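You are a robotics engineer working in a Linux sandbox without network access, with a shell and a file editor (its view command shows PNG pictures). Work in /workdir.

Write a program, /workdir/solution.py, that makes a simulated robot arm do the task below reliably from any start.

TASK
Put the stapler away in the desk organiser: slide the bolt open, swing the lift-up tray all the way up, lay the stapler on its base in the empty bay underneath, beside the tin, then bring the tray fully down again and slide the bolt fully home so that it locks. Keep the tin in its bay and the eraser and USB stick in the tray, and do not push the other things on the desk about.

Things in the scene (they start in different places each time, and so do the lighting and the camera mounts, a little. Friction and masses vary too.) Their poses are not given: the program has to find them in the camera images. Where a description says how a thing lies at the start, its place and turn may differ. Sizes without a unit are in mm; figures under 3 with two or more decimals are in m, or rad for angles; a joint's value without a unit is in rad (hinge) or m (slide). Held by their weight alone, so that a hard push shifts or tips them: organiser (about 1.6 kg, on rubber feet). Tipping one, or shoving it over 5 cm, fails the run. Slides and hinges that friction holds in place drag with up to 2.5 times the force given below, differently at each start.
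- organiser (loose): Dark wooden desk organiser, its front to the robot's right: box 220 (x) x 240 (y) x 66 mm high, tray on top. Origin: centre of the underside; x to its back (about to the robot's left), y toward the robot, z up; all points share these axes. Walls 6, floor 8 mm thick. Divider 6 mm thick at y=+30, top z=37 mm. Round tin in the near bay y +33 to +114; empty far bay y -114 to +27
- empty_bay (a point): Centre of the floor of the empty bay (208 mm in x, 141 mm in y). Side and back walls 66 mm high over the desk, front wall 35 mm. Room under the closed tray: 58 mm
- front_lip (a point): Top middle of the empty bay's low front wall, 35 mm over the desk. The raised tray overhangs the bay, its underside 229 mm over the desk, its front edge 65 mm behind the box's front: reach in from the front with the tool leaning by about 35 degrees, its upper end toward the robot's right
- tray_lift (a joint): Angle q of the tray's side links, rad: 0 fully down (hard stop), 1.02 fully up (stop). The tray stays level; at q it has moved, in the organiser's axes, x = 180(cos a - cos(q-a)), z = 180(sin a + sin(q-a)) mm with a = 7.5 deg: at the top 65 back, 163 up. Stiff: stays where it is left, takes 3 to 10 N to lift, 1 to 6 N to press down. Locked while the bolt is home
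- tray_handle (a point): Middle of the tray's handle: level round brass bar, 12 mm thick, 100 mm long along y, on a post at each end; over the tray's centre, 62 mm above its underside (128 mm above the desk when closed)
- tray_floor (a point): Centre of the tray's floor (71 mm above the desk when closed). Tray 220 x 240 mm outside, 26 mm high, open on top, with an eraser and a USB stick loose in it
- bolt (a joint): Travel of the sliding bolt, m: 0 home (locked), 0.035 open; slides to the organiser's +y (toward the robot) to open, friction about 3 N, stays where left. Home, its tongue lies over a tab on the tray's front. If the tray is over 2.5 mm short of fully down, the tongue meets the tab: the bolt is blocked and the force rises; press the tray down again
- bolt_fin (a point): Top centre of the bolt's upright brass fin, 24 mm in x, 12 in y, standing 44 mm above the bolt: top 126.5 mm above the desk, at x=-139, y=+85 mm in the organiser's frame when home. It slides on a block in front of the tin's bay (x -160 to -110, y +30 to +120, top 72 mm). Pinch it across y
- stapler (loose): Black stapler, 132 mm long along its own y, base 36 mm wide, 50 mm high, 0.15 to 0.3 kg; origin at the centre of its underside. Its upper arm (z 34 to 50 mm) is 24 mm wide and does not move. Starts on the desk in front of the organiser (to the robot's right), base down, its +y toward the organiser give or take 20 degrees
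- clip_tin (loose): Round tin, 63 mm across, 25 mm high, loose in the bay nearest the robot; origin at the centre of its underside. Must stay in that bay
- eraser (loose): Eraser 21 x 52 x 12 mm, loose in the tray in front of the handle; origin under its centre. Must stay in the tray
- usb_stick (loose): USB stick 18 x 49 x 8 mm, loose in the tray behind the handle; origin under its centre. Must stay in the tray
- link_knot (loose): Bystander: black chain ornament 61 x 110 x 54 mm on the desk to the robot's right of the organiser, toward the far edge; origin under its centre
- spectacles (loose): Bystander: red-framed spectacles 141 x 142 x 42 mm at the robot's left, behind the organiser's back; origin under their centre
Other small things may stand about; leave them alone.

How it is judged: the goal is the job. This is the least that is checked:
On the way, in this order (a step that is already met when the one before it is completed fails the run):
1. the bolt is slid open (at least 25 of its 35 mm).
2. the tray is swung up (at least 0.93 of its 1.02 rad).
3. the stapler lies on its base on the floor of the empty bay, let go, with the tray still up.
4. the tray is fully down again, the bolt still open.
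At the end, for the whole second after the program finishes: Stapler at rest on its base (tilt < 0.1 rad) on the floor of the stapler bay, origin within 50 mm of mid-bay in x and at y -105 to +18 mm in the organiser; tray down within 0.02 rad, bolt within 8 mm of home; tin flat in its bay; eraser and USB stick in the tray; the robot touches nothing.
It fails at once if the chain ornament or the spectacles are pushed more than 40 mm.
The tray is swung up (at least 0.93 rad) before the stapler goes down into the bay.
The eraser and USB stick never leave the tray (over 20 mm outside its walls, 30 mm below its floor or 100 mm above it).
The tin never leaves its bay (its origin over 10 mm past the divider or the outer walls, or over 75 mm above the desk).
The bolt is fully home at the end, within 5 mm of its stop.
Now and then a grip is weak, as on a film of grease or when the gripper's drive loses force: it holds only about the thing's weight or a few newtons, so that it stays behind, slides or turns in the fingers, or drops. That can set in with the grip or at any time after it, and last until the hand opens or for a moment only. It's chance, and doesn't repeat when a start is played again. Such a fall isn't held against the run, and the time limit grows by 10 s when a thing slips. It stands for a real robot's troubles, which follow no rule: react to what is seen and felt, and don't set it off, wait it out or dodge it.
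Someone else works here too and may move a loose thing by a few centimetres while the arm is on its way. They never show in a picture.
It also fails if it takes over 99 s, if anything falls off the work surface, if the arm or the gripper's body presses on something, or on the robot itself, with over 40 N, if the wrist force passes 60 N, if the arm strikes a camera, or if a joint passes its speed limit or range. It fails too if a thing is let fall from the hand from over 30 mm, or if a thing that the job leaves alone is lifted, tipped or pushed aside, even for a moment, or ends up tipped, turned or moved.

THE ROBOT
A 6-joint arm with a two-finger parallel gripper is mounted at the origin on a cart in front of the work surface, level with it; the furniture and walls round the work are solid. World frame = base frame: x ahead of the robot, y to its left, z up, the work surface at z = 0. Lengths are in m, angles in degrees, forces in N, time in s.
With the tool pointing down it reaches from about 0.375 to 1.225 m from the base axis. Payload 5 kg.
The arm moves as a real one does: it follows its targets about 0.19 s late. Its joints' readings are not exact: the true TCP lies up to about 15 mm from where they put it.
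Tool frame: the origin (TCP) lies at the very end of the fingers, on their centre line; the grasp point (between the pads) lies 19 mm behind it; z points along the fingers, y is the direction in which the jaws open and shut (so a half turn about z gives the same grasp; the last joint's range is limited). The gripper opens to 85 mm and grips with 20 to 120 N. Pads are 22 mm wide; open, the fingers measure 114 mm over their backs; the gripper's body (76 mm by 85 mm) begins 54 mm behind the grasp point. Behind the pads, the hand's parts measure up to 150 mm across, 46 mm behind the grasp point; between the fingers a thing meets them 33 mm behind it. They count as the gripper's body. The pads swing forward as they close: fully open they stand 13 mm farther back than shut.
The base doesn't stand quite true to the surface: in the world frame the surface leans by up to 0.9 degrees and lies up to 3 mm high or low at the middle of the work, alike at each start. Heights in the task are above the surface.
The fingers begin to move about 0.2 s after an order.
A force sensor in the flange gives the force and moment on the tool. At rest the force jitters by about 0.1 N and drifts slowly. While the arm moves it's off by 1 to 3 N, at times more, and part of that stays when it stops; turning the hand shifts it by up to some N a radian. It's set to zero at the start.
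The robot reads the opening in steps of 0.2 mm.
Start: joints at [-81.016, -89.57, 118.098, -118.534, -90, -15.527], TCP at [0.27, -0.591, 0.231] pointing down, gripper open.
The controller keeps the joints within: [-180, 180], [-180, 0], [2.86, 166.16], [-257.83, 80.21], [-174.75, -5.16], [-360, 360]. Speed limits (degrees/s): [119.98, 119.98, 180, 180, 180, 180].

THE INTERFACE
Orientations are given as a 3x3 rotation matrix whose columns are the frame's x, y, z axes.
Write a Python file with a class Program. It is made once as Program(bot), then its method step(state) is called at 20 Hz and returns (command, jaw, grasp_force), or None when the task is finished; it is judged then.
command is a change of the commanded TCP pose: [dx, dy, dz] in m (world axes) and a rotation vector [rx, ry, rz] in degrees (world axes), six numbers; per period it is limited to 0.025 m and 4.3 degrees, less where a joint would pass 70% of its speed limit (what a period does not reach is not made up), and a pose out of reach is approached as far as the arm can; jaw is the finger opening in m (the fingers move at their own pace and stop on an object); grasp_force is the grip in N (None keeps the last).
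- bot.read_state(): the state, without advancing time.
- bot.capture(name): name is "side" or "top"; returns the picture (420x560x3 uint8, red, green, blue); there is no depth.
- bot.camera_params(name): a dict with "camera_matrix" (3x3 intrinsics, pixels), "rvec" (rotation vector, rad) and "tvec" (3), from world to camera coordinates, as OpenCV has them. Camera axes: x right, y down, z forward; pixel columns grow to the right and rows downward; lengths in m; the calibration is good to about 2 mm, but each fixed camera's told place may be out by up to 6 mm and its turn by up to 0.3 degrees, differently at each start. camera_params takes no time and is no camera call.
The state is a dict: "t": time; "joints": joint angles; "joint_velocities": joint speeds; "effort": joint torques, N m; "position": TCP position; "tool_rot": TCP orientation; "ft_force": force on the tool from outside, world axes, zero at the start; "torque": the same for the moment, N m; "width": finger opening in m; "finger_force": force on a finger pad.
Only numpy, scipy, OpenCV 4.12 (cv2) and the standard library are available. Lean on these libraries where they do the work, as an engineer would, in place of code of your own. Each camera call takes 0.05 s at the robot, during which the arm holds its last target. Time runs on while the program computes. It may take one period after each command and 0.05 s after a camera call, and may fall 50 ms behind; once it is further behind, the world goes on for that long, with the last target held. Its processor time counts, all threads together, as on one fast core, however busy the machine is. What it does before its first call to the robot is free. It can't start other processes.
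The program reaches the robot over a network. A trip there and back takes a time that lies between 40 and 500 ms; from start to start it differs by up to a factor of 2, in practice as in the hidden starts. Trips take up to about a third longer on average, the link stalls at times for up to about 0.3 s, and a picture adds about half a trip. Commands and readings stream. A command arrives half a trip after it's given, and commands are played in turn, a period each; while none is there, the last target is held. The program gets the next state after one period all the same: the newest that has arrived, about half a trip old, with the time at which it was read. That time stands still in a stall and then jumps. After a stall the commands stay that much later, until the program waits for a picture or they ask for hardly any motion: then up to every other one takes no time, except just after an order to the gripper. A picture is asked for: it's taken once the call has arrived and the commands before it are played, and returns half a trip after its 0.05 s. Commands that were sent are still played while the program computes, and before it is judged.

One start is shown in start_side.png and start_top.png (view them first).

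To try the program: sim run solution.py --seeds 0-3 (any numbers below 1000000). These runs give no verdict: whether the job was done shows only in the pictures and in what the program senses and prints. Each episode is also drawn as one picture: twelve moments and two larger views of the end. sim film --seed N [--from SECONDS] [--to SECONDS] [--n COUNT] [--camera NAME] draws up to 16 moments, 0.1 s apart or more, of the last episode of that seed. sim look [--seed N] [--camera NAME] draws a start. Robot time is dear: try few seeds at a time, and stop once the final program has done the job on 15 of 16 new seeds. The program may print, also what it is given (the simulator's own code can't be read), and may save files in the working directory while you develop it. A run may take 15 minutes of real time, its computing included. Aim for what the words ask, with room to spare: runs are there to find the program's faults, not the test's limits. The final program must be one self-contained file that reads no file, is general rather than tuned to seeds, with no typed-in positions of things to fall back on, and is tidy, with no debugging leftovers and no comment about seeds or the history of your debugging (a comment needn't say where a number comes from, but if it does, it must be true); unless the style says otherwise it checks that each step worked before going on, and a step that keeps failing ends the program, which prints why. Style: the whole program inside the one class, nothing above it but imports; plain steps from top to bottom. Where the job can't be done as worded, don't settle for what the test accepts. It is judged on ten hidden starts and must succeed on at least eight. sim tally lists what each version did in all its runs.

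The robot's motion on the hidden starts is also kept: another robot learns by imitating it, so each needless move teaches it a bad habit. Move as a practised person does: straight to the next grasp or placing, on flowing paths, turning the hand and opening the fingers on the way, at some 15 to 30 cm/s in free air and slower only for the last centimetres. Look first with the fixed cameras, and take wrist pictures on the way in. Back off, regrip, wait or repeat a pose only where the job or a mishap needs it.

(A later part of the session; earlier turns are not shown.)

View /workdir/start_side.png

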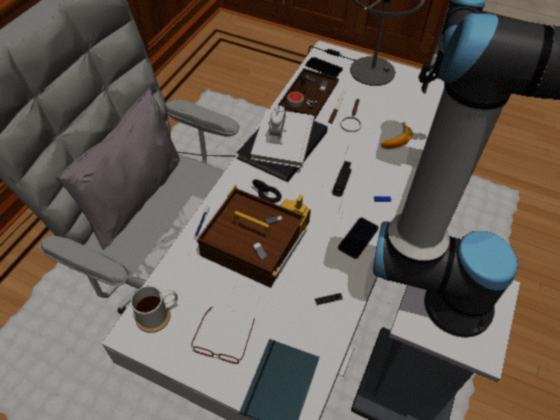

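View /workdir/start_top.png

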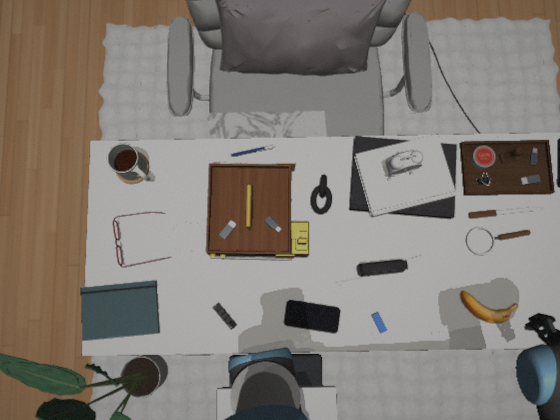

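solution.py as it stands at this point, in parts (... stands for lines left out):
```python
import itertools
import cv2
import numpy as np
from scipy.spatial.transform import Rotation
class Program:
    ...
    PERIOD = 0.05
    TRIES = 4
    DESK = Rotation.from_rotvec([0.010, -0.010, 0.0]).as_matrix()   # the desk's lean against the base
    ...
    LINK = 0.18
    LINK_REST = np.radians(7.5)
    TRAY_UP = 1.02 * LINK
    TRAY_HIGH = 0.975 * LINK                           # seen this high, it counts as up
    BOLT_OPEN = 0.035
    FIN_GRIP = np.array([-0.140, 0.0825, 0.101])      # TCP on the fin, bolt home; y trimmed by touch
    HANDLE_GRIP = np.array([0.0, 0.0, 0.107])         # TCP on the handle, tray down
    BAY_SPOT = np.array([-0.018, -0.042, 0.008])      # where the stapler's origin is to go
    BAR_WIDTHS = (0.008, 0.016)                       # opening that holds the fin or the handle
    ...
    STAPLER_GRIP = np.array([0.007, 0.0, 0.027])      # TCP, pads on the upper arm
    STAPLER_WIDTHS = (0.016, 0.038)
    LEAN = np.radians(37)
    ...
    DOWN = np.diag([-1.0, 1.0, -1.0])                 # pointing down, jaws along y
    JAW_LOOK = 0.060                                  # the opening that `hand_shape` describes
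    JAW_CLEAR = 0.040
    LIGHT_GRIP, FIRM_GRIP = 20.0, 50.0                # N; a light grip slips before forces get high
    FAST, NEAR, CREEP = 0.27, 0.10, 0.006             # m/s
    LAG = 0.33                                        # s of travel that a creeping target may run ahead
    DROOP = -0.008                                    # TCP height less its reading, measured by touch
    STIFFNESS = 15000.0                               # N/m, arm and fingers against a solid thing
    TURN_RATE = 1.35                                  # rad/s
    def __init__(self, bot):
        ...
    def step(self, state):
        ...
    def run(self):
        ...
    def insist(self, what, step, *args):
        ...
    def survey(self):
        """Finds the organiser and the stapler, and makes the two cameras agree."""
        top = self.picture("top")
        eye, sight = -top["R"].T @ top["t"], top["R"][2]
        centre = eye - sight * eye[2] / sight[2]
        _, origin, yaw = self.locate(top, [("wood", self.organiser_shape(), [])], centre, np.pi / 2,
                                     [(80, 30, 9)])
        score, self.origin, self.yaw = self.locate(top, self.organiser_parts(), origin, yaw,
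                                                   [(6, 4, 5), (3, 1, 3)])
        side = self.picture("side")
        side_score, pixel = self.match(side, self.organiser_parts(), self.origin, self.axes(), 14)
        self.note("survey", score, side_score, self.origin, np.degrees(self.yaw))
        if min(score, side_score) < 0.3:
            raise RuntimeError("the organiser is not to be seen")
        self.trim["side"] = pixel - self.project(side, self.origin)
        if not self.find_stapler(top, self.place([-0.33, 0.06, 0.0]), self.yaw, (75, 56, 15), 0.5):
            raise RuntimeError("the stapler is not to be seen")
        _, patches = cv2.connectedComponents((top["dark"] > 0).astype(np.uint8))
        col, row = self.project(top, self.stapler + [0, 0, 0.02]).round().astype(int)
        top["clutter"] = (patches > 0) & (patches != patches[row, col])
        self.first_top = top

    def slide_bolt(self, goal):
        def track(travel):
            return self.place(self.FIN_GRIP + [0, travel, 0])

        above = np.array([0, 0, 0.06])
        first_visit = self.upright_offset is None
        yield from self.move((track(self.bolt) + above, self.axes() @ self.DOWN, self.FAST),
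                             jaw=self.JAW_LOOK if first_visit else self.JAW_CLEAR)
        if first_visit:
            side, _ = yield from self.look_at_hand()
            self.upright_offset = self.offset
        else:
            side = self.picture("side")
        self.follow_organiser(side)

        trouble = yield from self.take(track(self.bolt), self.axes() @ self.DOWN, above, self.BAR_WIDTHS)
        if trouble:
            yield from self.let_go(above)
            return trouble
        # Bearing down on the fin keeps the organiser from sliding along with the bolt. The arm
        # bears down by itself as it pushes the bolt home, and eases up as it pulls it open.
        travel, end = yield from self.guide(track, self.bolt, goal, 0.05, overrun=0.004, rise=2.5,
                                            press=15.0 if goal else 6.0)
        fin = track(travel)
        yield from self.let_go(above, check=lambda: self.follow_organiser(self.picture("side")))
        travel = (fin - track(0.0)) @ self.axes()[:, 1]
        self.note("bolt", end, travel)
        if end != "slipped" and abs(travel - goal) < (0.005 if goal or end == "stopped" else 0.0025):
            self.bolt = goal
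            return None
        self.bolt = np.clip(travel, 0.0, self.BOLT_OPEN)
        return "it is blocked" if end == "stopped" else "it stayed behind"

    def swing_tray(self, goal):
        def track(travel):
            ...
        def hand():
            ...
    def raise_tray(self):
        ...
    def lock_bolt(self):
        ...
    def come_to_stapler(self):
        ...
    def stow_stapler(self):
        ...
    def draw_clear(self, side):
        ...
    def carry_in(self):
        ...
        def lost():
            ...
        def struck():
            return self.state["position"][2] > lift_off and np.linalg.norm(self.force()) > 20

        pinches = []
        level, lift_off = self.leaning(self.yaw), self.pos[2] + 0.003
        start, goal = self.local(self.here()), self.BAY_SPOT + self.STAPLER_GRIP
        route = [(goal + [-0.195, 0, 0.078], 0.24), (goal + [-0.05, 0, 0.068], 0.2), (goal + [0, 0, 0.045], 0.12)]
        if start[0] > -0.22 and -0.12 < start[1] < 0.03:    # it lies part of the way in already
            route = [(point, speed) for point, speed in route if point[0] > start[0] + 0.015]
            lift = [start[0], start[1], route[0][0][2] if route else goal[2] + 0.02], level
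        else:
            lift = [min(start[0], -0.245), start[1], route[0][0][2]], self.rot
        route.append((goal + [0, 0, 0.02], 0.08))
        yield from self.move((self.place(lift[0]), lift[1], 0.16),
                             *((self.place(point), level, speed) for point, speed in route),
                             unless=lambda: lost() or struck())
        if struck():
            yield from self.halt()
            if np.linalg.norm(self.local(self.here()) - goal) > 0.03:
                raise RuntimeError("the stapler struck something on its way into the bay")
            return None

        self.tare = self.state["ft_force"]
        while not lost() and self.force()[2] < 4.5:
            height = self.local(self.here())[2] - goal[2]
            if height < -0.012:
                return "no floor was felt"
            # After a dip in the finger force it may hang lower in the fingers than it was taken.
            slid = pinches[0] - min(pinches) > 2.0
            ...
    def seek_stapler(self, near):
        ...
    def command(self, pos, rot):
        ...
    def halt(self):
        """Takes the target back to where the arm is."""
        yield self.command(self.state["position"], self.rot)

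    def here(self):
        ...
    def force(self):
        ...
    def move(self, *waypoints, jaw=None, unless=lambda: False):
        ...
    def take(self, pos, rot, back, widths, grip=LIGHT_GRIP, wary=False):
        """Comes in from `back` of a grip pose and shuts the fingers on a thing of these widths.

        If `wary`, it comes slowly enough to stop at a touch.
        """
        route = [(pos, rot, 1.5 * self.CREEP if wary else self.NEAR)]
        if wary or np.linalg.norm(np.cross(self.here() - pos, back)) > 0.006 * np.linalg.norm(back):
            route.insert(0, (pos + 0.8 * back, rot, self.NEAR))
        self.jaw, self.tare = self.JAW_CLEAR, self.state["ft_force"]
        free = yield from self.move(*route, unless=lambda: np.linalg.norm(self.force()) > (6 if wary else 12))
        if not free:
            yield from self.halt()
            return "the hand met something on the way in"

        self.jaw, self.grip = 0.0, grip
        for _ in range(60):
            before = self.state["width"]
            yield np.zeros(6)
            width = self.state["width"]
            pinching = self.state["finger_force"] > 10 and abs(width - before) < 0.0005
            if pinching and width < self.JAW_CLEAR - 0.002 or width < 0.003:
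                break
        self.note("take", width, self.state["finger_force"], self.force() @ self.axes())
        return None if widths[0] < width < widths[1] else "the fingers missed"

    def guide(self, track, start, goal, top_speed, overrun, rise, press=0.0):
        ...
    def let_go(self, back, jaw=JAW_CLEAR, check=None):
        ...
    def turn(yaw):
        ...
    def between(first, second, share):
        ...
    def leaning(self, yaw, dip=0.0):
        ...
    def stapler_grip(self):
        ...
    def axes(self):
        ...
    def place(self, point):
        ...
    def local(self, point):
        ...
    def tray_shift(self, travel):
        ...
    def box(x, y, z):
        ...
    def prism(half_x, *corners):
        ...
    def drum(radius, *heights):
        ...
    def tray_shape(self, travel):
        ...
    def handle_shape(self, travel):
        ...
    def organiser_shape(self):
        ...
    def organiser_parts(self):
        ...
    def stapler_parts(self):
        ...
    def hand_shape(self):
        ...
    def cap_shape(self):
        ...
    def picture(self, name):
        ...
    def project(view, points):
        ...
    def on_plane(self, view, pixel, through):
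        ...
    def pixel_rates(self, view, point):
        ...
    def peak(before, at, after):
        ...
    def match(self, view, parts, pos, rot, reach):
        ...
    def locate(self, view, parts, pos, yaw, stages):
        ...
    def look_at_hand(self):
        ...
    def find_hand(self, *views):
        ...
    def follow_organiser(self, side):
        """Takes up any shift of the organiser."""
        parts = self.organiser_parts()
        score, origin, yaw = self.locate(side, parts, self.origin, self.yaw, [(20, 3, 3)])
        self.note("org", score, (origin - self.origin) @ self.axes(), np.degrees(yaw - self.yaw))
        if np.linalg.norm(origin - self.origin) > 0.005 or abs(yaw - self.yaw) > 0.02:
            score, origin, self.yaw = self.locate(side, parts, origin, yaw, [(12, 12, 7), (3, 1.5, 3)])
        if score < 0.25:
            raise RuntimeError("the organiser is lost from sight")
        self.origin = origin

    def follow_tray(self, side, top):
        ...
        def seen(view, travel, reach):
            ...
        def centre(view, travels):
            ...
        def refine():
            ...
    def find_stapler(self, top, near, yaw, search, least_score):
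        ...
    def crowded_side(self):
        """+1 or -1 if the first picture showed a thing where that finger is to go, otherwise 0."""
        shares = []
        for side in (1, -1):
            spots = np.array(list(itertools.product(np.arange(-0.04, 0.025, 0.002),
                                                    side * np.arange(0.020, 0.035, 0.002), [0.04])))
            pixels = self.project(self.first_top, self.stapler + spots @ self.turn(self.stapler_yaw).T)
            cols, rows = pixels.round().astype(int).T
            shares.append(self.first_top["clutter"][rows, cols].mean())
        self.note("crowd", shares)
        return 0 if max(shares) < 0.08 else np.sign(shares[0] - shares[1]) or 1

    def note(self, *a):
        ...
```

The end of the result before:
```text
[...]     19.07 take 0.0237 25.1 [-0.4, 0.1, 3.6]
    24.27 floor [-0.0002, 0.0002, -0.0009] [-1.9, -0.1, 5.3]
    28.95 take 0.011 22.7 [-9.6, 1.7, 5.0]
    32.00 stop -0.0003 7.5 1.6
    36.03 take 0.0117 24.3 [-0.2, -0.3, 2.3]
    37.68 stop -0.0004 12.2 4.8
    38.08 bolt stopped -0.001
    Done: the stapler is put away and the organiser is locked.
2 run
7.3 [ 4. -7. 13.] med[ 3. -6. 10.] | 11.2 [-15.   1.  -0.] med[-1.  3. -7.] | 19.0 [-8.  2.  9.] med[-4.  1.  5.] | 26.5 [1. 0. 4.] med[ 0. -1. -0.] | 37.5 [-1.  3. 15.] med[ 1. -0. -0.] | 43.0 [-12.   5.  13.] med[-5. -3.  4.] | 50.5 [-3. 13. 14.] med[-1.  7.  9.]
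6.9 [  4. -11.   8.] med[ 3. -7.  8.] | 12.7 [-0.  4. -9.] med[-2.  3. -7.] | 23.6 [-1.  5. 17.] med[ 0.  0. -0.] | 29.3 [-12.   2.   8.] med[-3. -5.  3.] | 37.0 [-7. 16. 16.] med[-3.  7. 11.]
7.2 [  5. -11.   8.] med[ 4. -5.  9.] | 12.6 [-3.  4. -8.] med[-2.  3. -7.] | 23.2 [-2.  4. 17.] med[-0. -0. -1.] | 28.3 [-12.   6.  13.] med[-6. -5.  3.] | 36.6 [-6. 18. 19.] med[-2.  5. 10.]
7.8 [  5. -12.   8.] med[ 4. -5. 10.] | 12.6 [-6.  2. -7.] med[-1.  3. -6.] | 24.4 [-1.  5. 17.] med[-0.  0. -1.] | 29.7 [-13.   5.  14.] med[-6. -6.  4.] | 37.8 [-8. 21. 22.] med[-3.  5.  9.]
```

```bash
cd /workdir; python3 - <<'E'
import re
s=open('solution.py').read()
def sub(a,b,new):
    global s
    i=s.index(a);j=s.index(b,i);s=s[:i]+new+s[j:]
def rep(a,b):
    global s
    assert a in s,a
    s=s.replace(a,b)
rep("(75, 56, 15)","(75, 72, 19)")
rep("np.arange(0.020, 0.035, 0.002)","np.arange(0.020, 0.039, 0.002)")
rep("if score < 0.25:\n            raise","if score < 0.2:\n            raise")
rep('''        yield self.command(self.state["position"], self.rot)

    def here''','''        start, stop = self.pos, self.state["position"]
        for pos in np.linspace(start, stop, 2 + int(np.linalg.norm(stop - start) / 0.015))[1:]:
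            yield self.command(pos, self.rot)

    def here''')
sub("        for _ in range(60):\n            before","        self.note(\"take\"",'''        for _ in range(60):
            before = self.state
            yield np.zeros(6)
            width = self.state["width"]
            still = self.state["t"] > before["t"] + 0.03 and abs(width - before["width"]) < 0.0005
            if still and width < self.JAW_CLEAR - 0.002:
                break
''')
rep("slid = pinches[0] - min(pinches) > 2.0","slid = min(pinches) < max(pinches[0] - 2.0, 0.75 * self.grip)")
rep('''        if end != "slipped" and abs(travel - goal) < (0.005 if goal or end == "stopped" else 0.0025):''',
'''        short = goal - travel if goal else travel
        if end != "slipped" and short < (0.005 if goal or end == "stopped" else 0.0025):''')
open('dev/noted.py','w').write(s)
s=s[:s.index("\n    def note")]
s=re.sub(r"^ *self\.note\(.*\n","",s,flags=re.M)
open('solution.py','w').write(s)
E
cat solution.py; awk 'length>115' solution.py
```

```text
import itertools

import cv2
import numpy as np
from scipy.spatial.transform import Rotation


class Program:
    """Puts the stapler away in the desk organiser; `run` lists the steps.

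    Things are found by matching their outlines in the two fixed cameras. The hand is found in
    the same pictures, which cancels the errors of the joint readings and of the camera mounts.
    Lengths are in m and angles in rad, except in the outline shapes, which are given in mm.
    """

    PERIOD = 0.05
    TRIES = 4
    DESK = Rotation.from_rotvec([0.010, -0.010, 0.0]).as_matrix()   # the desk's lean against the base

    # Organiser, in its own frame. Travel of the tray is measured along the arc of its links.
    LINK = 0.18
    LINK_REST = np.radians(7.5)
    TRAY_UP = 1.02 * LINK
    TRAY_HIGH = 0.975 * LINK                           # seen this high, it counts as up
    BOLT_OPEN = 0.035
    FIN_GRIP = np.array([-0.140, 0.0825, 0.101])      # TCP on the fin, bolt home; y trimmed by touch
    HANDLE_GRIP = np.array([0.0, 0.0, 0.107])         # TCP on the handle, tray down
    BAY_SPOT = np.array([-0.018, -0.042, 0.008])      # where the stapler's origin is to go
    BAR_WIDTHS = (0.008, 0.016)                       # opening that holds the fin or the handle

    # Stapler, in a frame with x along its length, toward the organiser.
    STAPLER_GRIP = np.array([0.007, 0.0, 0.027])      # TCP, pads on the upper arm
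    STAPLER_WIDTHS = (0.016, 0.038)
    LEAN = np.radians(37)

    # Hand.
    DOWN = np.diag([-1.0, 1.0, -1.0])                 # pointing down, jaws along y
    JAW_LOOK = 0.060                                  # the opening that `hand_shape` describes
    JAW_CLEAR = 0.040
    LIGHT_GRIP, FIRM_GRIP = 20.0, 50.0                # N; a light grip slips before forces get high
    FAST, NEAR, CREEP = 0.27, 0.10, 0.006             # m/s
    LAG = 0.33                                        # s of travel that a creeping target may run ahead
    DROOP = -0.008                                    # TCP height less its reading, measured by touch
    STIFFNESS = 15000.0                               # N/m, arm and fingers against a solid thing
    TURN_RATE = 1.35                                  # rad/s

    def __init__(self, bot):
        self.bot = bot
        self.state = None
        self.jaw, self.grip = self.JAW_LOOK, self.LIGHT_GRIP
        self.pos = self.rot = None          # commanded TCP pose
        self.offset = np.array([0, 0, self.DROOP])   # where the cameras put the TCP, less its reading
        self.upright_offset = None          # the same with the hand upright over the organiser
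        self.way_out = []                   # waypoints that lead clear of the last thing held
        self.tare = np.zeros(3)
        self.trim = {"top": np.zeros(2), "side": np.zeros(2)}
        self.origin = self.yaw = None       # organiser pose
        self.tray = self.bolt = 0.0
        self.stapler = self.stapler_yaw = None
        self.stapler_dip = 0.0              # nose-down pitch, if it has fallen across the lip
        self.first_top = None
        self.steps = self.run()

    def step(self, state):
        self.state = state
        try:
            return next(self.steps), self.jaw, self.grip
        except StopIteration:
            print("Done: the stapler is put away and the organiser is locked.")
        except RuntimeError as error:
            print(f"Stopped: {error}.")
        return None

    # ------------------------------------------------------------------ the job

    def run(self):
        self.pos, self.rot = self.state["position"], self.state["tool_rot"]
        self.survey()
        yield from self.insist("open the bolt", self.slide_bolt, self.BOLT_OPEN)
        yield from self.insist("raise the tray", self.raise_tray)
        yield from self.insist("lay the stapler in the bay", self.stow_stapler)
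        yield from self.insist("lower the tray", self.swing_tray, 0.0)
        yield from self.insist("lock the bolt", self.lock_bolt)
        yield from self.move()

    def insist(self, what, step, *args):
        """Tries a step until it reports no trouble."""
        for _ in range(self.TRIES):
            trouble = yield from step(*args)
            if not trouble:
                return
            print(f"Trouble trying to {what}: {trouble}.")
        yield from self.move()
        raise RuntimeError(f"could not {what} in {self.TRIES} tries: {trouble}")

    def survey(self):
        """Finds the organiser and the stapler, and makes the two cameras agree."""
        top = self.picture("top")
        eye, sight = -top["R"].T @ top["t"], top["R"][2]
        centre = eye - sight * eye[2] / sight[2]
        _, origin, yaw = self.locate(top, [("wood", self.organiser_shape(), [])], centre, np.pi / 2,
                                     [(80, 30, 9)])
        score, self.origin, self.yaw = self.locate(top, self.organiser_parts(), origin, yaw,
                                                   [(6, 4, 5), (3, 1, 3)])
        side = self.picture("side")
        side_score, pixel = self.match(side, self.organiser_parts(), self.origin, self.axes(), 14)
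        if min(score, side_score) < 0.3:
            raise RuntimeError("the organiser is not to be seen")
        self.trim["side"] = pixel - self.project(side, self.origin)
        if not self.find_stapler(top, self.place([-0.33, 0.06, 0.0]), self.yaw, (75, 72, 19), 0.5):
            raise RuntimeError("the stapler is not to be seen")
        _, patches = cv2.connectedComponents((top["dark"] > 0).astype(np.uint8))
        col, row = self.project(top, self.stapler + [0, 0, 0.02]).round().astype(int)
        top["clutter"] = (patches > 0) & (patches != patches[row, col])
        self.first_top = top

    def slide_bolt(self, goal):
        def track(travel):
            return self.place(self.FIN_GRIP + [0, travel, 0])

        above = np.array([0, 0, 0.06])
        first_visit = self.upright_offset is None
        yield from self.move((track(self.bolt) + above, self.axes() @ self.DOWN, self.FAST),
                             jaw=self.JAW_LOOK if first_visit else self.JAW_CLEAR)
        if first_visit:
            side, _ = yield from self.look_at_hand()
            self.upright_offset = self.offset
        else:
            side = self.picture("side")
        self.follow_organiser(side)

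        trouble = yield from self.take(track(self.bolt), self.axes() @ self.DOWN, above, self.BAR_WIDTHS)
        if trouble:
            yield from self.let_go(above)
            return trouble
        # Bearing down on the fin keeps the organiser from sliding along with the bolt. The arm
        # bears down by itself as it pushes the bolt home, and eases up as it pulls it open.
        travel, end = yield from self.guide(track, self.bolt, goal, 0.05, overrun=0.004, rise=2.5,
                                            press=15.0 if goal else 6.0)
        fin = track(travel)
        yield from self.let_go(above, check=lambda: self.follow_organiser(self.picture("side")))
        travel = (fin - track(0.0)) @ self.axes()[:, 1]
        short = goal - travel if goal else travel
        if end != "slipped" and short < (0.005 if goal or end == "stopped" else 0.0025):
            self.bolt = goal
            return None
        self.bolt = np.clip(travel, 0.0, self.BOLT_OPEN)
        return "it is blocked" if end == "stopped" else "it stayed behind"

    def swing_tray(self, goal):
        def track(travel):
            return self.place(self.HANDLE_GRIP + self.tray_shift(travel))

        def hand():
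            return self.axes() @ self.turn(np.pi / 2) @ self.DOWN

        above = np.array([0, 0, 0.055])
        raising = goal > 0
        self.offset = self.upright_offset
        yield from self.move((track(self.tray) + above, hand(), self.FAST), jaw=self.JAW_CLEAR)
        self.follow_organiser(self.picture("side"))

        trouble = yield from self.take(track(self.tray), hand(), above, self.BAR_WIDTHS,
                                       self.FIRM_GRIP if raising else self.LIGHT_GRIP)
        if not trouble:
            # Pulling against the upper stop would tip the organiser; the lower one is felt for.
            self.tray, end = yield from self.guide(track, self.tray, goal, 0.15,
                                                   overrun=0.0 if raising else 0.008, rise=5.0)
            at_goal = end != "slipped" and abs(self.tray - goal) < 0.008
            if not at_goal or not raising and end != "stopped":
                trouble = "it is blocked" if end == "stopped" else "it slipped in the fingers"
        yield from self.let_go(above)
        if not trouble:
            self.tray = goal
            return None

        # The wrist hides the tray from above: stand aside to see where it was left.
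        self.way_out = [(self.here() + [0, 0, 0.085], self.rot, self.FAST)]
        yield from self.move((self.place([-0.2, 0.08, self.here()[2] + 0.085]), self.rot, self.FAST))
        self.follow_tray(self.picture("side"), self.picture("top"))
        return None if raising and self.tray > self.TRAY_HIGH else trouble

    def raise_tray(self):
        trouble = yield from self.swing_tray(self.TRAY_UP)
        if trouble:
            return trouble
        # The pictures taken over the stapler also show the tray, clear of the arm.
        round_front = self.place([-0.14, 0.03, 0.315])
        halfway = self.between(self.rot, self.stapler_grip()[1], 0.45)
        self.way_out.append((round_front, halfway, self.FAST))
        yield from self.come_to_stapler()
        if self.tray < self.TRAY_HIGH:
            self.way_out = [(self.place([-0.2, 0.03, 0.32]), halfway, self.FAST)]
            return "it is not fully up"
        return None

    def lock_bolt(self):
        trouble = yield from self.slide_bolt(0.0)
        if trouble == "it is blocked":
            yield from self.insist("draw the bolt back", self.slide_bolt, self.BOLT_OPEN)
            yield from self.insist("press the tray down", self.swing_tray, 0.0)
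        return trouble

    def come_to_stapler(self):
        """Brings the hand close to the stapler and looks again, as it may have been moved."""
        grip, hand = self.stapler_grip()
        yield from self.move((grip - 0.14 * hand[:, 2], hand, self.FAST),
                             (grip - 0.07 * hand[:, 2], hand, self.FAST), jaw=self.JAW_LOOK)
        side, top = yield from self.look_at_hand()
        self.follow_tray(side, top)
        if not self.find_stapler(top, self.stapler, self.stapler_yaw, (22, 24, 7), 0.4):
            yield from self.seek_stapler(self.stapler)

    def stow_stapler(self):
        grip, hand = self.stapler_grip()
        crowded = self.crowded_side()
        trouble = yield from self.take(grip, hand, -0.06 * hand[:, 2], self.STAPLER_WIDTHS, wary=crowded)
        if not trouble:
            trouble = yield from self.carry_in()
        elif crowded and self.local(self.stapler)[0] < -0.2:
            yield from self.draw_clear(-crowded)
        if trouble:
            last_held = self.state["position"] + self.offset
            yield from self.let_go(-0.04 * self.rot[:, 2], jaw=self.JAW_LOOK)
            yield from self.seek_stapler(last_held)
            if self.local(self.stapler)[0] < -0.2:
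                yield from self.come_to_stapler()
            return trouble

        # Out along the fingers, then up round the front of the tray.
        upright = self.axes() @ self.turn(np.pi / 2) @ self.DOWN
        yield from self.let_go(-0.13 * self.rot[:, 2], jaw=0.046)
        self.way_out += [(self.place([-0.15, -0.02, 0.29]), self.between(self.rot, upright, 0.55), self.FAST),
                         (self.place([-0.03, 0.0, 0.33]), self.between(self.rot, upright, 0.9), self.FAST)]
        return None

    def draw_clear(self, side):
        """Takes a stapler that lies close against something by its nose and draws it aside."""
        grip, hand = self.stapler_grip()
        along, across, _ = self.turn(self.stapler_yaw).T
        nose, back = grip + 0.042 * along, -0.06 * hand[:, 2]
        yield from self.let_go(0.4 * back)
        yield from self.move((nose + back, hand, self.NEAR))
        if not (yield from self.take(nose, hand, back, self.STAPLER_WIDTHS, wary=True)):
            yield from self.move((nose + 0.03 * side * across + [0, 0, 0.002], hand, 0.05))

    def carry_in(self):
        """Takes the held stapler past the fin, over the chain ornament and the lip, to the floor."""
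        def lost():
            pinches.append(self.state["finger_force"])
            return self.state["width"] < self.STAPLER_WIDTHS[0]

        def struck():
            return self.state["position"][2] > lift_off and np.linalg.norm(self.force()) > 20

        pinches = []
        level, lift_off = self.leaning(self.yaw), self.pos[2] + 0.003
        start, goal = self.local(self.here()), self.BAY_SPOT + self.STAPLER_GRIP
        route = [(goal + [-0.195, 0, 0.078], 0.24), (goal + [-0.05, 0, 0.068], 0.2), (goal + [0, 0, 0.045], 0.12)]
        if start[0] > -0.22 and -0.12 < start[1] < 0.03:    # it lies part of the way in already
            route = [(point, speed) for point, speed in route if point[0] > start[0] + 0.015]
            lift = [start[0], start[1], route[0][0][2] if route else goal[2] + 0.02], level
        else:
            lift = [min(start[0], -0.245), start[1], route[0][0][2]], self.rot
        route.append((goal + [0, 0, 0.02], 0.08))
        yield from self.move((self.place(lift[0]), lift[1], 0.16),
                             *((self.place(point), level, speed) for point, speed in route),
                             unless=lambda: lost() or struck())
        if struck():
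            yield from self.halt()
            if np.linalg.norm(self.local(self.here()) - goal) > 0.03:
                raise RuntimeError("the stapler struck something on its way into the bay")
            return None

        self.tare = self.state["ft_force"]
        while not lost() and self.force()[2] < 4.5:
            height = self.local(self.here())[2] - goal[2]
            if height < -0.012:
                return "no floor was felt"
            # After a dip in the finger force it may hang lower in the fingers than it was taken.
            slid = min(pinches) < max(pinches[0] - 2.0, 0.75 * self.grip)
            speed = max(0.8 * self.CREEP, 0.0 if slid else 1.5 * (height + 0.002))
            if self.state["position"][2] - self.pos[2] > self.LAG * speed:
                speed = 0.0
            yield self.command(self.pos - [0, 0, speed * self.PERIOD], self.rot)
        if lost():
            return "it slipped from the fingers"
        yield from self.halt()
        return None

    def seek_stapler(self, near):
        """Backs the hand off and finds a lost stapler on the desk, across the lip or in the bay."""
        x, y, _ = self.local(near)
        yield from self.move((self.place([min(x - 0.13, -0.25), y, 0.16]), self.rot, self.FAST),
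< truncated lines 295-399 >
...* (track(travel + 1e-4) - track(travel)) / 1e-4
            push = -self.force() @ along
            reached = travel + sign * (self.state["position"] - self.pos) @ along
            short = sign * (goal - reached)
            if not self.BAR_WIDTHS[0] < self.state["width"] < self.BAR_WIDTHS[1]:
                return reached, "slipped"
            drag = np.median(drags[-12:]) if len(drags) > 3 else 8.0
            high = high + 1 if push > drag + (rise if short < 0.005 else 2 * rise) else 0
            if high > 1 or push > 25:
                yield from self.halt()
                return reached, "stopped"
            if sign * (reached - start) > 0.002 and short > 0.002:
                drags.append(push)
            left = max(sign * (goal - travel) - min(overrun, 0.002), 0.0)
            speed = min(speed + 0.25 * self.PERIOD, top_speed, np.sqrt(self.CREEP ** 2 + 0.3 * left))
            if left or sign * (travel - reached) < self.LAG * self.CREEP:
                travel += sign * speed * self.PERIOD
            if press:
                sink = np.clip(sink + 4e-6 * (press - self.force()[2]), -0.001, 0.003)
            yield self.command(track(travel) + shift - [0, 0, sink], self.rot)
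        return travel, "arrived"

    def let_go(self, back, jaw=JAW_CLEAR, check=None):
        """Opens the fingers and runs a `check` meanwhile; the next move starts by going `back`."""
        free = min(self.state["width"] + 0.003, jaw - 0.002)
        self.jaw = max(jaw, self.jaw)
        for _ in range(3):
            yield np.zeros(6)
        if check:
            check()
        for _ in range(40):
            if self.state["width"] > free:
                break
            yield np.zeros(6)
        self.way_out = [(self.here() + back, self.rot, 0.2)]

    # ------------------------------------------------------------------ frames and shapes

    @staticmethod
    def turn(yaw):
        return Rotation.from_euler("z", yaw).as_matrix()

    @staticmethod
    def between(first, second, share):
        return (Rotation.from_matrix(second @ first.T) ** share).as_matrix() @ first

    def leaning(self, yaw, dip=0.0):
        return self.DESK @ Rotation.from_euler("yz", [dip - self.LEAN, yaw]).as_matrix() @ self.DOWN

    def stapler_grip(self):
        lying = self.DESK @ Rotation.from_euler("yz", [self.stapler_dip, self.stapler_yaw]).as_matrix()
        return self.stapler + lying @ self.STAPLER_GRIP, self.leaning(self.stapler_yaw, self.stapler_dip)

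    def axes(self):
        return self.DESK @ self.turn(self.yaw)

    def place(self, point):
        """A point of the organiser's frame, in the world."""
        return self.origin + self.axes() @ point

    def local(self, point):
        return (point - self.origin) @ self.axes()

    def tray_shift(self, travel):
        rest, angle = self.LINK_REST, travel / self.LINK - self.LINK_REST
        return self.LINK * np.array([np.cos(rest) - np.cos(angle), 0.0, np.sin(rest) + np.sin(angle)])

    @staticmethod
    def box(x, y, z):
        return np.array(list(itertools.product(x, y, z))) / 1000

    @staticmethod
    def prism(half_x, *corners):
        return np.array([(x, y, z) for x in (-half_x, half_x) for y, z in corners]) / 1000

    @staticmethod
    def drum(radius, *heights):
        angles = np.radians(np.arange(0, 360, 15))
        return np.array([(radius * np.cos(a), radius * np.sin(a), z) for a in angles for z in heights]) / 1000

    def tray_shape(self, travel):
        return [self.box((-109, 109), (-119, 119), (66, 91)) + self.tray_shift(travel)]

    def handle_shape(self, travel):
        return [self.box((-5, 5), (-53, 53), (124, 132)) + self.tray_shift(travel)]

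    def organiser_shape(self):
        return self.tray_shape(self.tray) + [self.box((-109, 109), (-119, 119), (1, 66)),
                                             self.box((-158, -109), (32, 118), (1, 71))]

    def organiser_parts(self):
        return [("dark", self.organiser_shape(), []), ("brass", self.handle_shape(self.tray), [])]

    def stapler_parts(self):
        base = [(x, side * y, z) for x, y in ((62.5, 13), (54.5, 17), (-56.5, 17), (-62.5, 14))
                for side in (-1, 1) for z in (4, 13)]
        arm = self.prism(10.5, (-64, 41), (6, 48), (58.5, 43), (65.5, 11), (-64, 4))
        return [("black", [np.array(base) / 1000, arm[:, [1, 0, 2]]], [])]

    def hand_shape(self):
        """The black gripper in the tool frame, and the grey flange that hides its upper end."""
        finger = [self.prism(10, (31, -5), (39, -5), (41, -43), (31, -43)),
                  self.prism(12, (33, -40), (43, -35), (60, -57), (50, -60), (33, -54)),
                  self.prism(12, (50, -59), (60, -57), (66, -106), (56, -106)),
                  self.prism(9, (30, -112), (30, -101), (64, -96), (64, -107)),
                  self.prism(16, (34, -48), (41, -52), (18, -104), (10, -100))]
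        body = [self.drum(36, -190, -125),
                self.prism(22, (-39, -125), (39, -125), (35, -98), (18, -83), (-18, -83), (-35, -98))]
        return finger + [link * [1, -1, 1] for link in finger] + body, [self.drum(43, -240, -180)]

    def cap_shape(self):
        """The blue cap on the tool axis, in the tool frame with the last joint at zero."""
        skirt = self.drum(45, -331)
        skirt[:, 2] -= 0.09 * skirt[:, 1]
        return [np.vstack([self.drum(26, -344), self.drum(45, -332), skirt])]

    # ------------------------------------------------------------------ vision

    def picture(self, name):
        """Takes a picture and splits it into colour maps, levelled to the white desk."""
        image = self.bot.capture(name).astype(np.float32)
        self.state = self.bot.read_state()
        params = self.bot.camera_params(name)
        view = {"K": np.array(params["camera_matrix"]), "R": cv2.Rodrigues(np.array(params["rvec"]))[0],
                "t": np.ravel(params["tvec"]), "name": name, "state": self.state}
        view["K"][:2, 2] += self.trim[name]
        samples = image[140:330:3, 150:400:3].reshape(-1, 3)
        samples = samples[np.argsort(samples.sum(axis=1))]
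        black = np.median(samples[:len(samples) // 40], axis=0).min()
        white = np.median(samples[-len(samples) // 4:-len(samples) // 20], axis=0)
        red, green, blue = cv2.split((image - black) / (white - black))
        view["wood"] = np.clip((red - blue) / 0.15, 0, 1)
        view["brass"] = np.clip((green - blue - 0.1) / 0.25, 0, 1)
        view["blue"] = np.clip((blue - red - 0.02) / 0.12, 0, 1)
        view["dark"] = np.clip((0.7 - blue) / 0.6, 0, 1)
        view["black"] = np.clip((0.7 - np.maximum(red, blue)) / 0.6, 0, 1) * (1 - view["wood"])
        return view

    @staticmethod
    def project(view, points):
        pixels = (points @ view["R"].T + view["t"]) @ view["K"].T
        return pixels[..., :2] / pixels[..., 2:]

    def on_plane(self, view, pixel, through):
        """The point seen at a pixel that is as high over the desk as the point `through`."""
        eye, normal = -view["R"].T @ view["t"], self.DESK[:, 2]
        ray = view["R"].T @ np.linalg.solve(view["K"], [*pixel, 1.0])
        return eye + ray * ((through - eye) @ normal) / (ray @ normal)

    def pixel_rates(self, view, point):
        """How a point's pixel changes as it moves along x, y and z."""
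        return (self.project(view, point + 1e-3 * np.eye(3)) - self.project(view, point)).T / 1e-3

    @staticmethod
    def peak(before, at, after):
        """Place of the top of the parabola through three scores, from the middle one."""
        return np.clip(0.5 * (before - after) / min(before - 2 * at + after, -1e-9), -1, 1)

    def match(self, view, parts, pos, rot, reach):
        """Slides the outline of (colour, solids, solids hiding them) parts over the picture.

        Returns the best contrast along the outline, 0 to 1, and the pixel of the model's origin.
        """
        scores, full = 0.0, 0.0
        for colour, solids, hiders in parts:
            outlines = [self.project(view, solid @ rot.T + pos) for solid in solids + hiders]
            corners = np.vstack(outlines[:len(solids)])
            corner = np.floor(corners.min(axis=0)).astype(int) - 5
            size = np.ceil(corners.max(axis=0)).astype(int) + 6 - corner
            fine = np.zeros(4 * size[::-1], np.uint8)
            for index, outline in enumerate(outlines):
                hull = cv2.convexHull(np.round(((outline - corner) * 4 + 1.5) * 16).astype(np.int32))
                cv2.fillConvexPoly(fine, hull, 255 if index < len(solids) else 0, cv2.LINE_8, 4)
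            mask = cv2.resize(fine, tuple(size), interpolation=cv2.INTER_AREA).astype(np.float32) / 255
            edge = mask - cv2.GaussianBlur(mask, (0, 0), 1.5)
            window = cv2.getRectSubPix(view[colour], tuple(size + 2 * reach), tuple(corner + (size - 1) / 2))
            scores = scores + cv2.matchTemplate(window, edge, cv2.TM_CCORR)
            full += (edge * mask).sum()
        inner = scores[1:-1, 1:-1]
        row, col = np.add(np.unravel_index(inner.argmax(), inner.shape), 1)
        across, down = scores[row, col - 1:col + 2], scores[row - 1:row + 2, col]
        right, low = self.peak(*across), self.peak(*down)
        best = scores[row, col] + (right * (across[2] - across[0]) + low * (down[2] - down[0])) / 4
        return best / full, self.project(view, pos) + [col + right - reach, row + low - reach]

    def locate(self, view, parts, pos, yaw, stages):
        """Score, position and yaw of a level thing; a stage is (pixels, degrees, count of yaws)."""
        for reach, span, count in stages:
            yaws = yaw + np.radians(np.linspace(-span, span, count))
            scores, pixels = zip(*(self.match(view, parts, pos, self.DESK @ self.turn(a), reach) for a in yaws))
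            best = int(np.argmax(scores))
            pos, yaw = self.on_plane(view, pixels[best], pos), yaws[best]
            if 0 < best < count - 1:
                yaw += (yaws[1] - yaws[0]) * self.peak(*scores[best - 1:best + 2])
        return scores[best], pos, yaw

    def look_at_hand(self):
        """Takes both pictures once the arm has caught up, as they are older than its readings."""
        for _ in range(20):
            if np.linalg.norm(self.state["position"] - self.pos) < 0.003:
                break
            yield np.zeros(6)
        top, side = self.picture("top"), self.picture("side")
        self.find_hand(side, top)
        return side, top

    def find_hand(self, *views):
        """Updates `offset` by least squares from the wrist cap and the fingers in the pictures."""
        # The arm's error in height changes little from start to start, so it is held near DROOP.
        rows = [np.diag(1 / np.array([0.012, 0.012, 0.0015]))]
        misses = [rows[0] @ [0, 0, self.DROOP - self.offset[2]]]
        for view in views:
            state = view["state"]
            pos, rot = state["position"] + self.offset, state["tool_rot"]
            wrist = rot @ self.turn(-np.radians(state["joints"][5]))
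            score, cap = self.match(view, [("blue", self.cap_shape(), [])], pos, wrist, 20)
            miss = cap - self.project(view, pos)
            rates = self.pixel_rates(view, pos - 0.335 * rot[:, 2])
            sightings = [(rates, miss, 0.004)] if score > 0.25 else []
            if view["name"] == "side" or rot[2, 2] > -0.9:
                guess = pos + (np.linalg.pinv(rates) @ miss if sightings else 0)
                score, tip = self.match(view, [("black", *self.hand_shape())], guess, rot, 5 if sightings else 12)
                if score > 0.15:
                    sightings.append((self.pixel_rates(view, pos), tip - self.project(view, pos), 0.0015))
            if not sightings:
                raise RuntimeError(f"the hand is not to be seen by the {view['name']} camera")
            for rates, miss, spread in sightings:
                weight = 1 / (spread * np.linalg.norm(rates[0]))
                rows.append(rates * weight)
                misses.append(miss * weight)
        self.offset = self.offset + np.linalg.lstsq(np.vstack(rows), np.concatenate(misses), rcond=None)[0]

    def follow_organiser(self, side):
        """Takes up any shift of the organiser."""
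        parts = self.organiser_parts()
        score, origin, yaw = self.locate(side, parts, self.origin, self.yaw, [(20, 3, 3)])
        if np.linalg.norm(origin - self.origin) > 0.005 or abs(yaw - self.yaw) > 0.02:
            score, origin, self.yaw = self.locate(side, parts, origin, yaw, [(12, 12, 7), (3, 1.5, 3)])
        if score < 0.2:
            raise RuntimeError("the organiser is lost from sight")
        self.origin = origin

    def follow_tray(self, side, top):
        """Sees how far along its arc the tray is, and where that leaves the organiser."""
        def seen(view, travel, reach):
            parts = [("wood" if view is top else "dark", self.tray_shape(travel), []),
                     ("brass", self.handle_shape(travel), [])]
            score, pixel = self.match(view, parts, self.origin, self.axes(), reach)
            return score, pixel - self.project(view, self.origin)

        def centre(view, travels):
            return self.project(view, np.array([self.place([0, 0, 0.09] + self.tray_shift(s)) for s in travels]))

        def refine():
            travels = np.linspace(0, self.TRAY_UP, 185)
            misses = [centre(view, travels) - centre(view, [self.tray]) - seen(view, self.tray, 7)[1]
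                      for view in (side, top)]
            self.tray = travels[np.square(np.hstack(misses)).sum(axis=1).argmin()]

        self.tray = max(np.linspace(0, self.TRAY_UP, 7), key=lambda s: seen(side, s, 7)[0] + seen(top, s, 7)[0])
        refine()
        self.follow_organiser(side)
        refine()

    def find_stapler(self, top, near, yaw, search, least_score):
        """Takes the stapler's pose if a `search` stage of `locate` finds it clearly enough."""
        score, pos, yaw = self.locate(top, self.stapler_parts(), near, yaw, [search, (5, 6, 5), (3, 2, 3)])
        if score > least_score:
            self.stapler, self.stapler_yaw = pos, yaw
        return score > least_score

    def crowded_side(self):
        """+1 or -1 if the first picture showed a thing where that finger is to go, otherwise 0."""
        shares = []
        for side in (1, -1):
            spots = np.array(list(itertools.product(np.arange(-0.04, 0.025, 0.002),
                                                    side * np.arange(0.020, 0.039, 0.002), [0.04])))
            pixels = self.project(self.first_top, self.stapler + spots @ self.turn(self.stapler_yaw).T)
            cols, rows = pixels.round().astype(int).T
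            shares.append(self.first_top["clutter"][rows, cols].mean())
        return 0 if max(shares) < 0.08 else np.sign(shares[0] - shares[1]) or 1
            yield from self.move((grip - 0.12 * hand[:, 2], hand, self.FAST), (grip - 0.06 * hand[:, 2], hand, 0.2))
```

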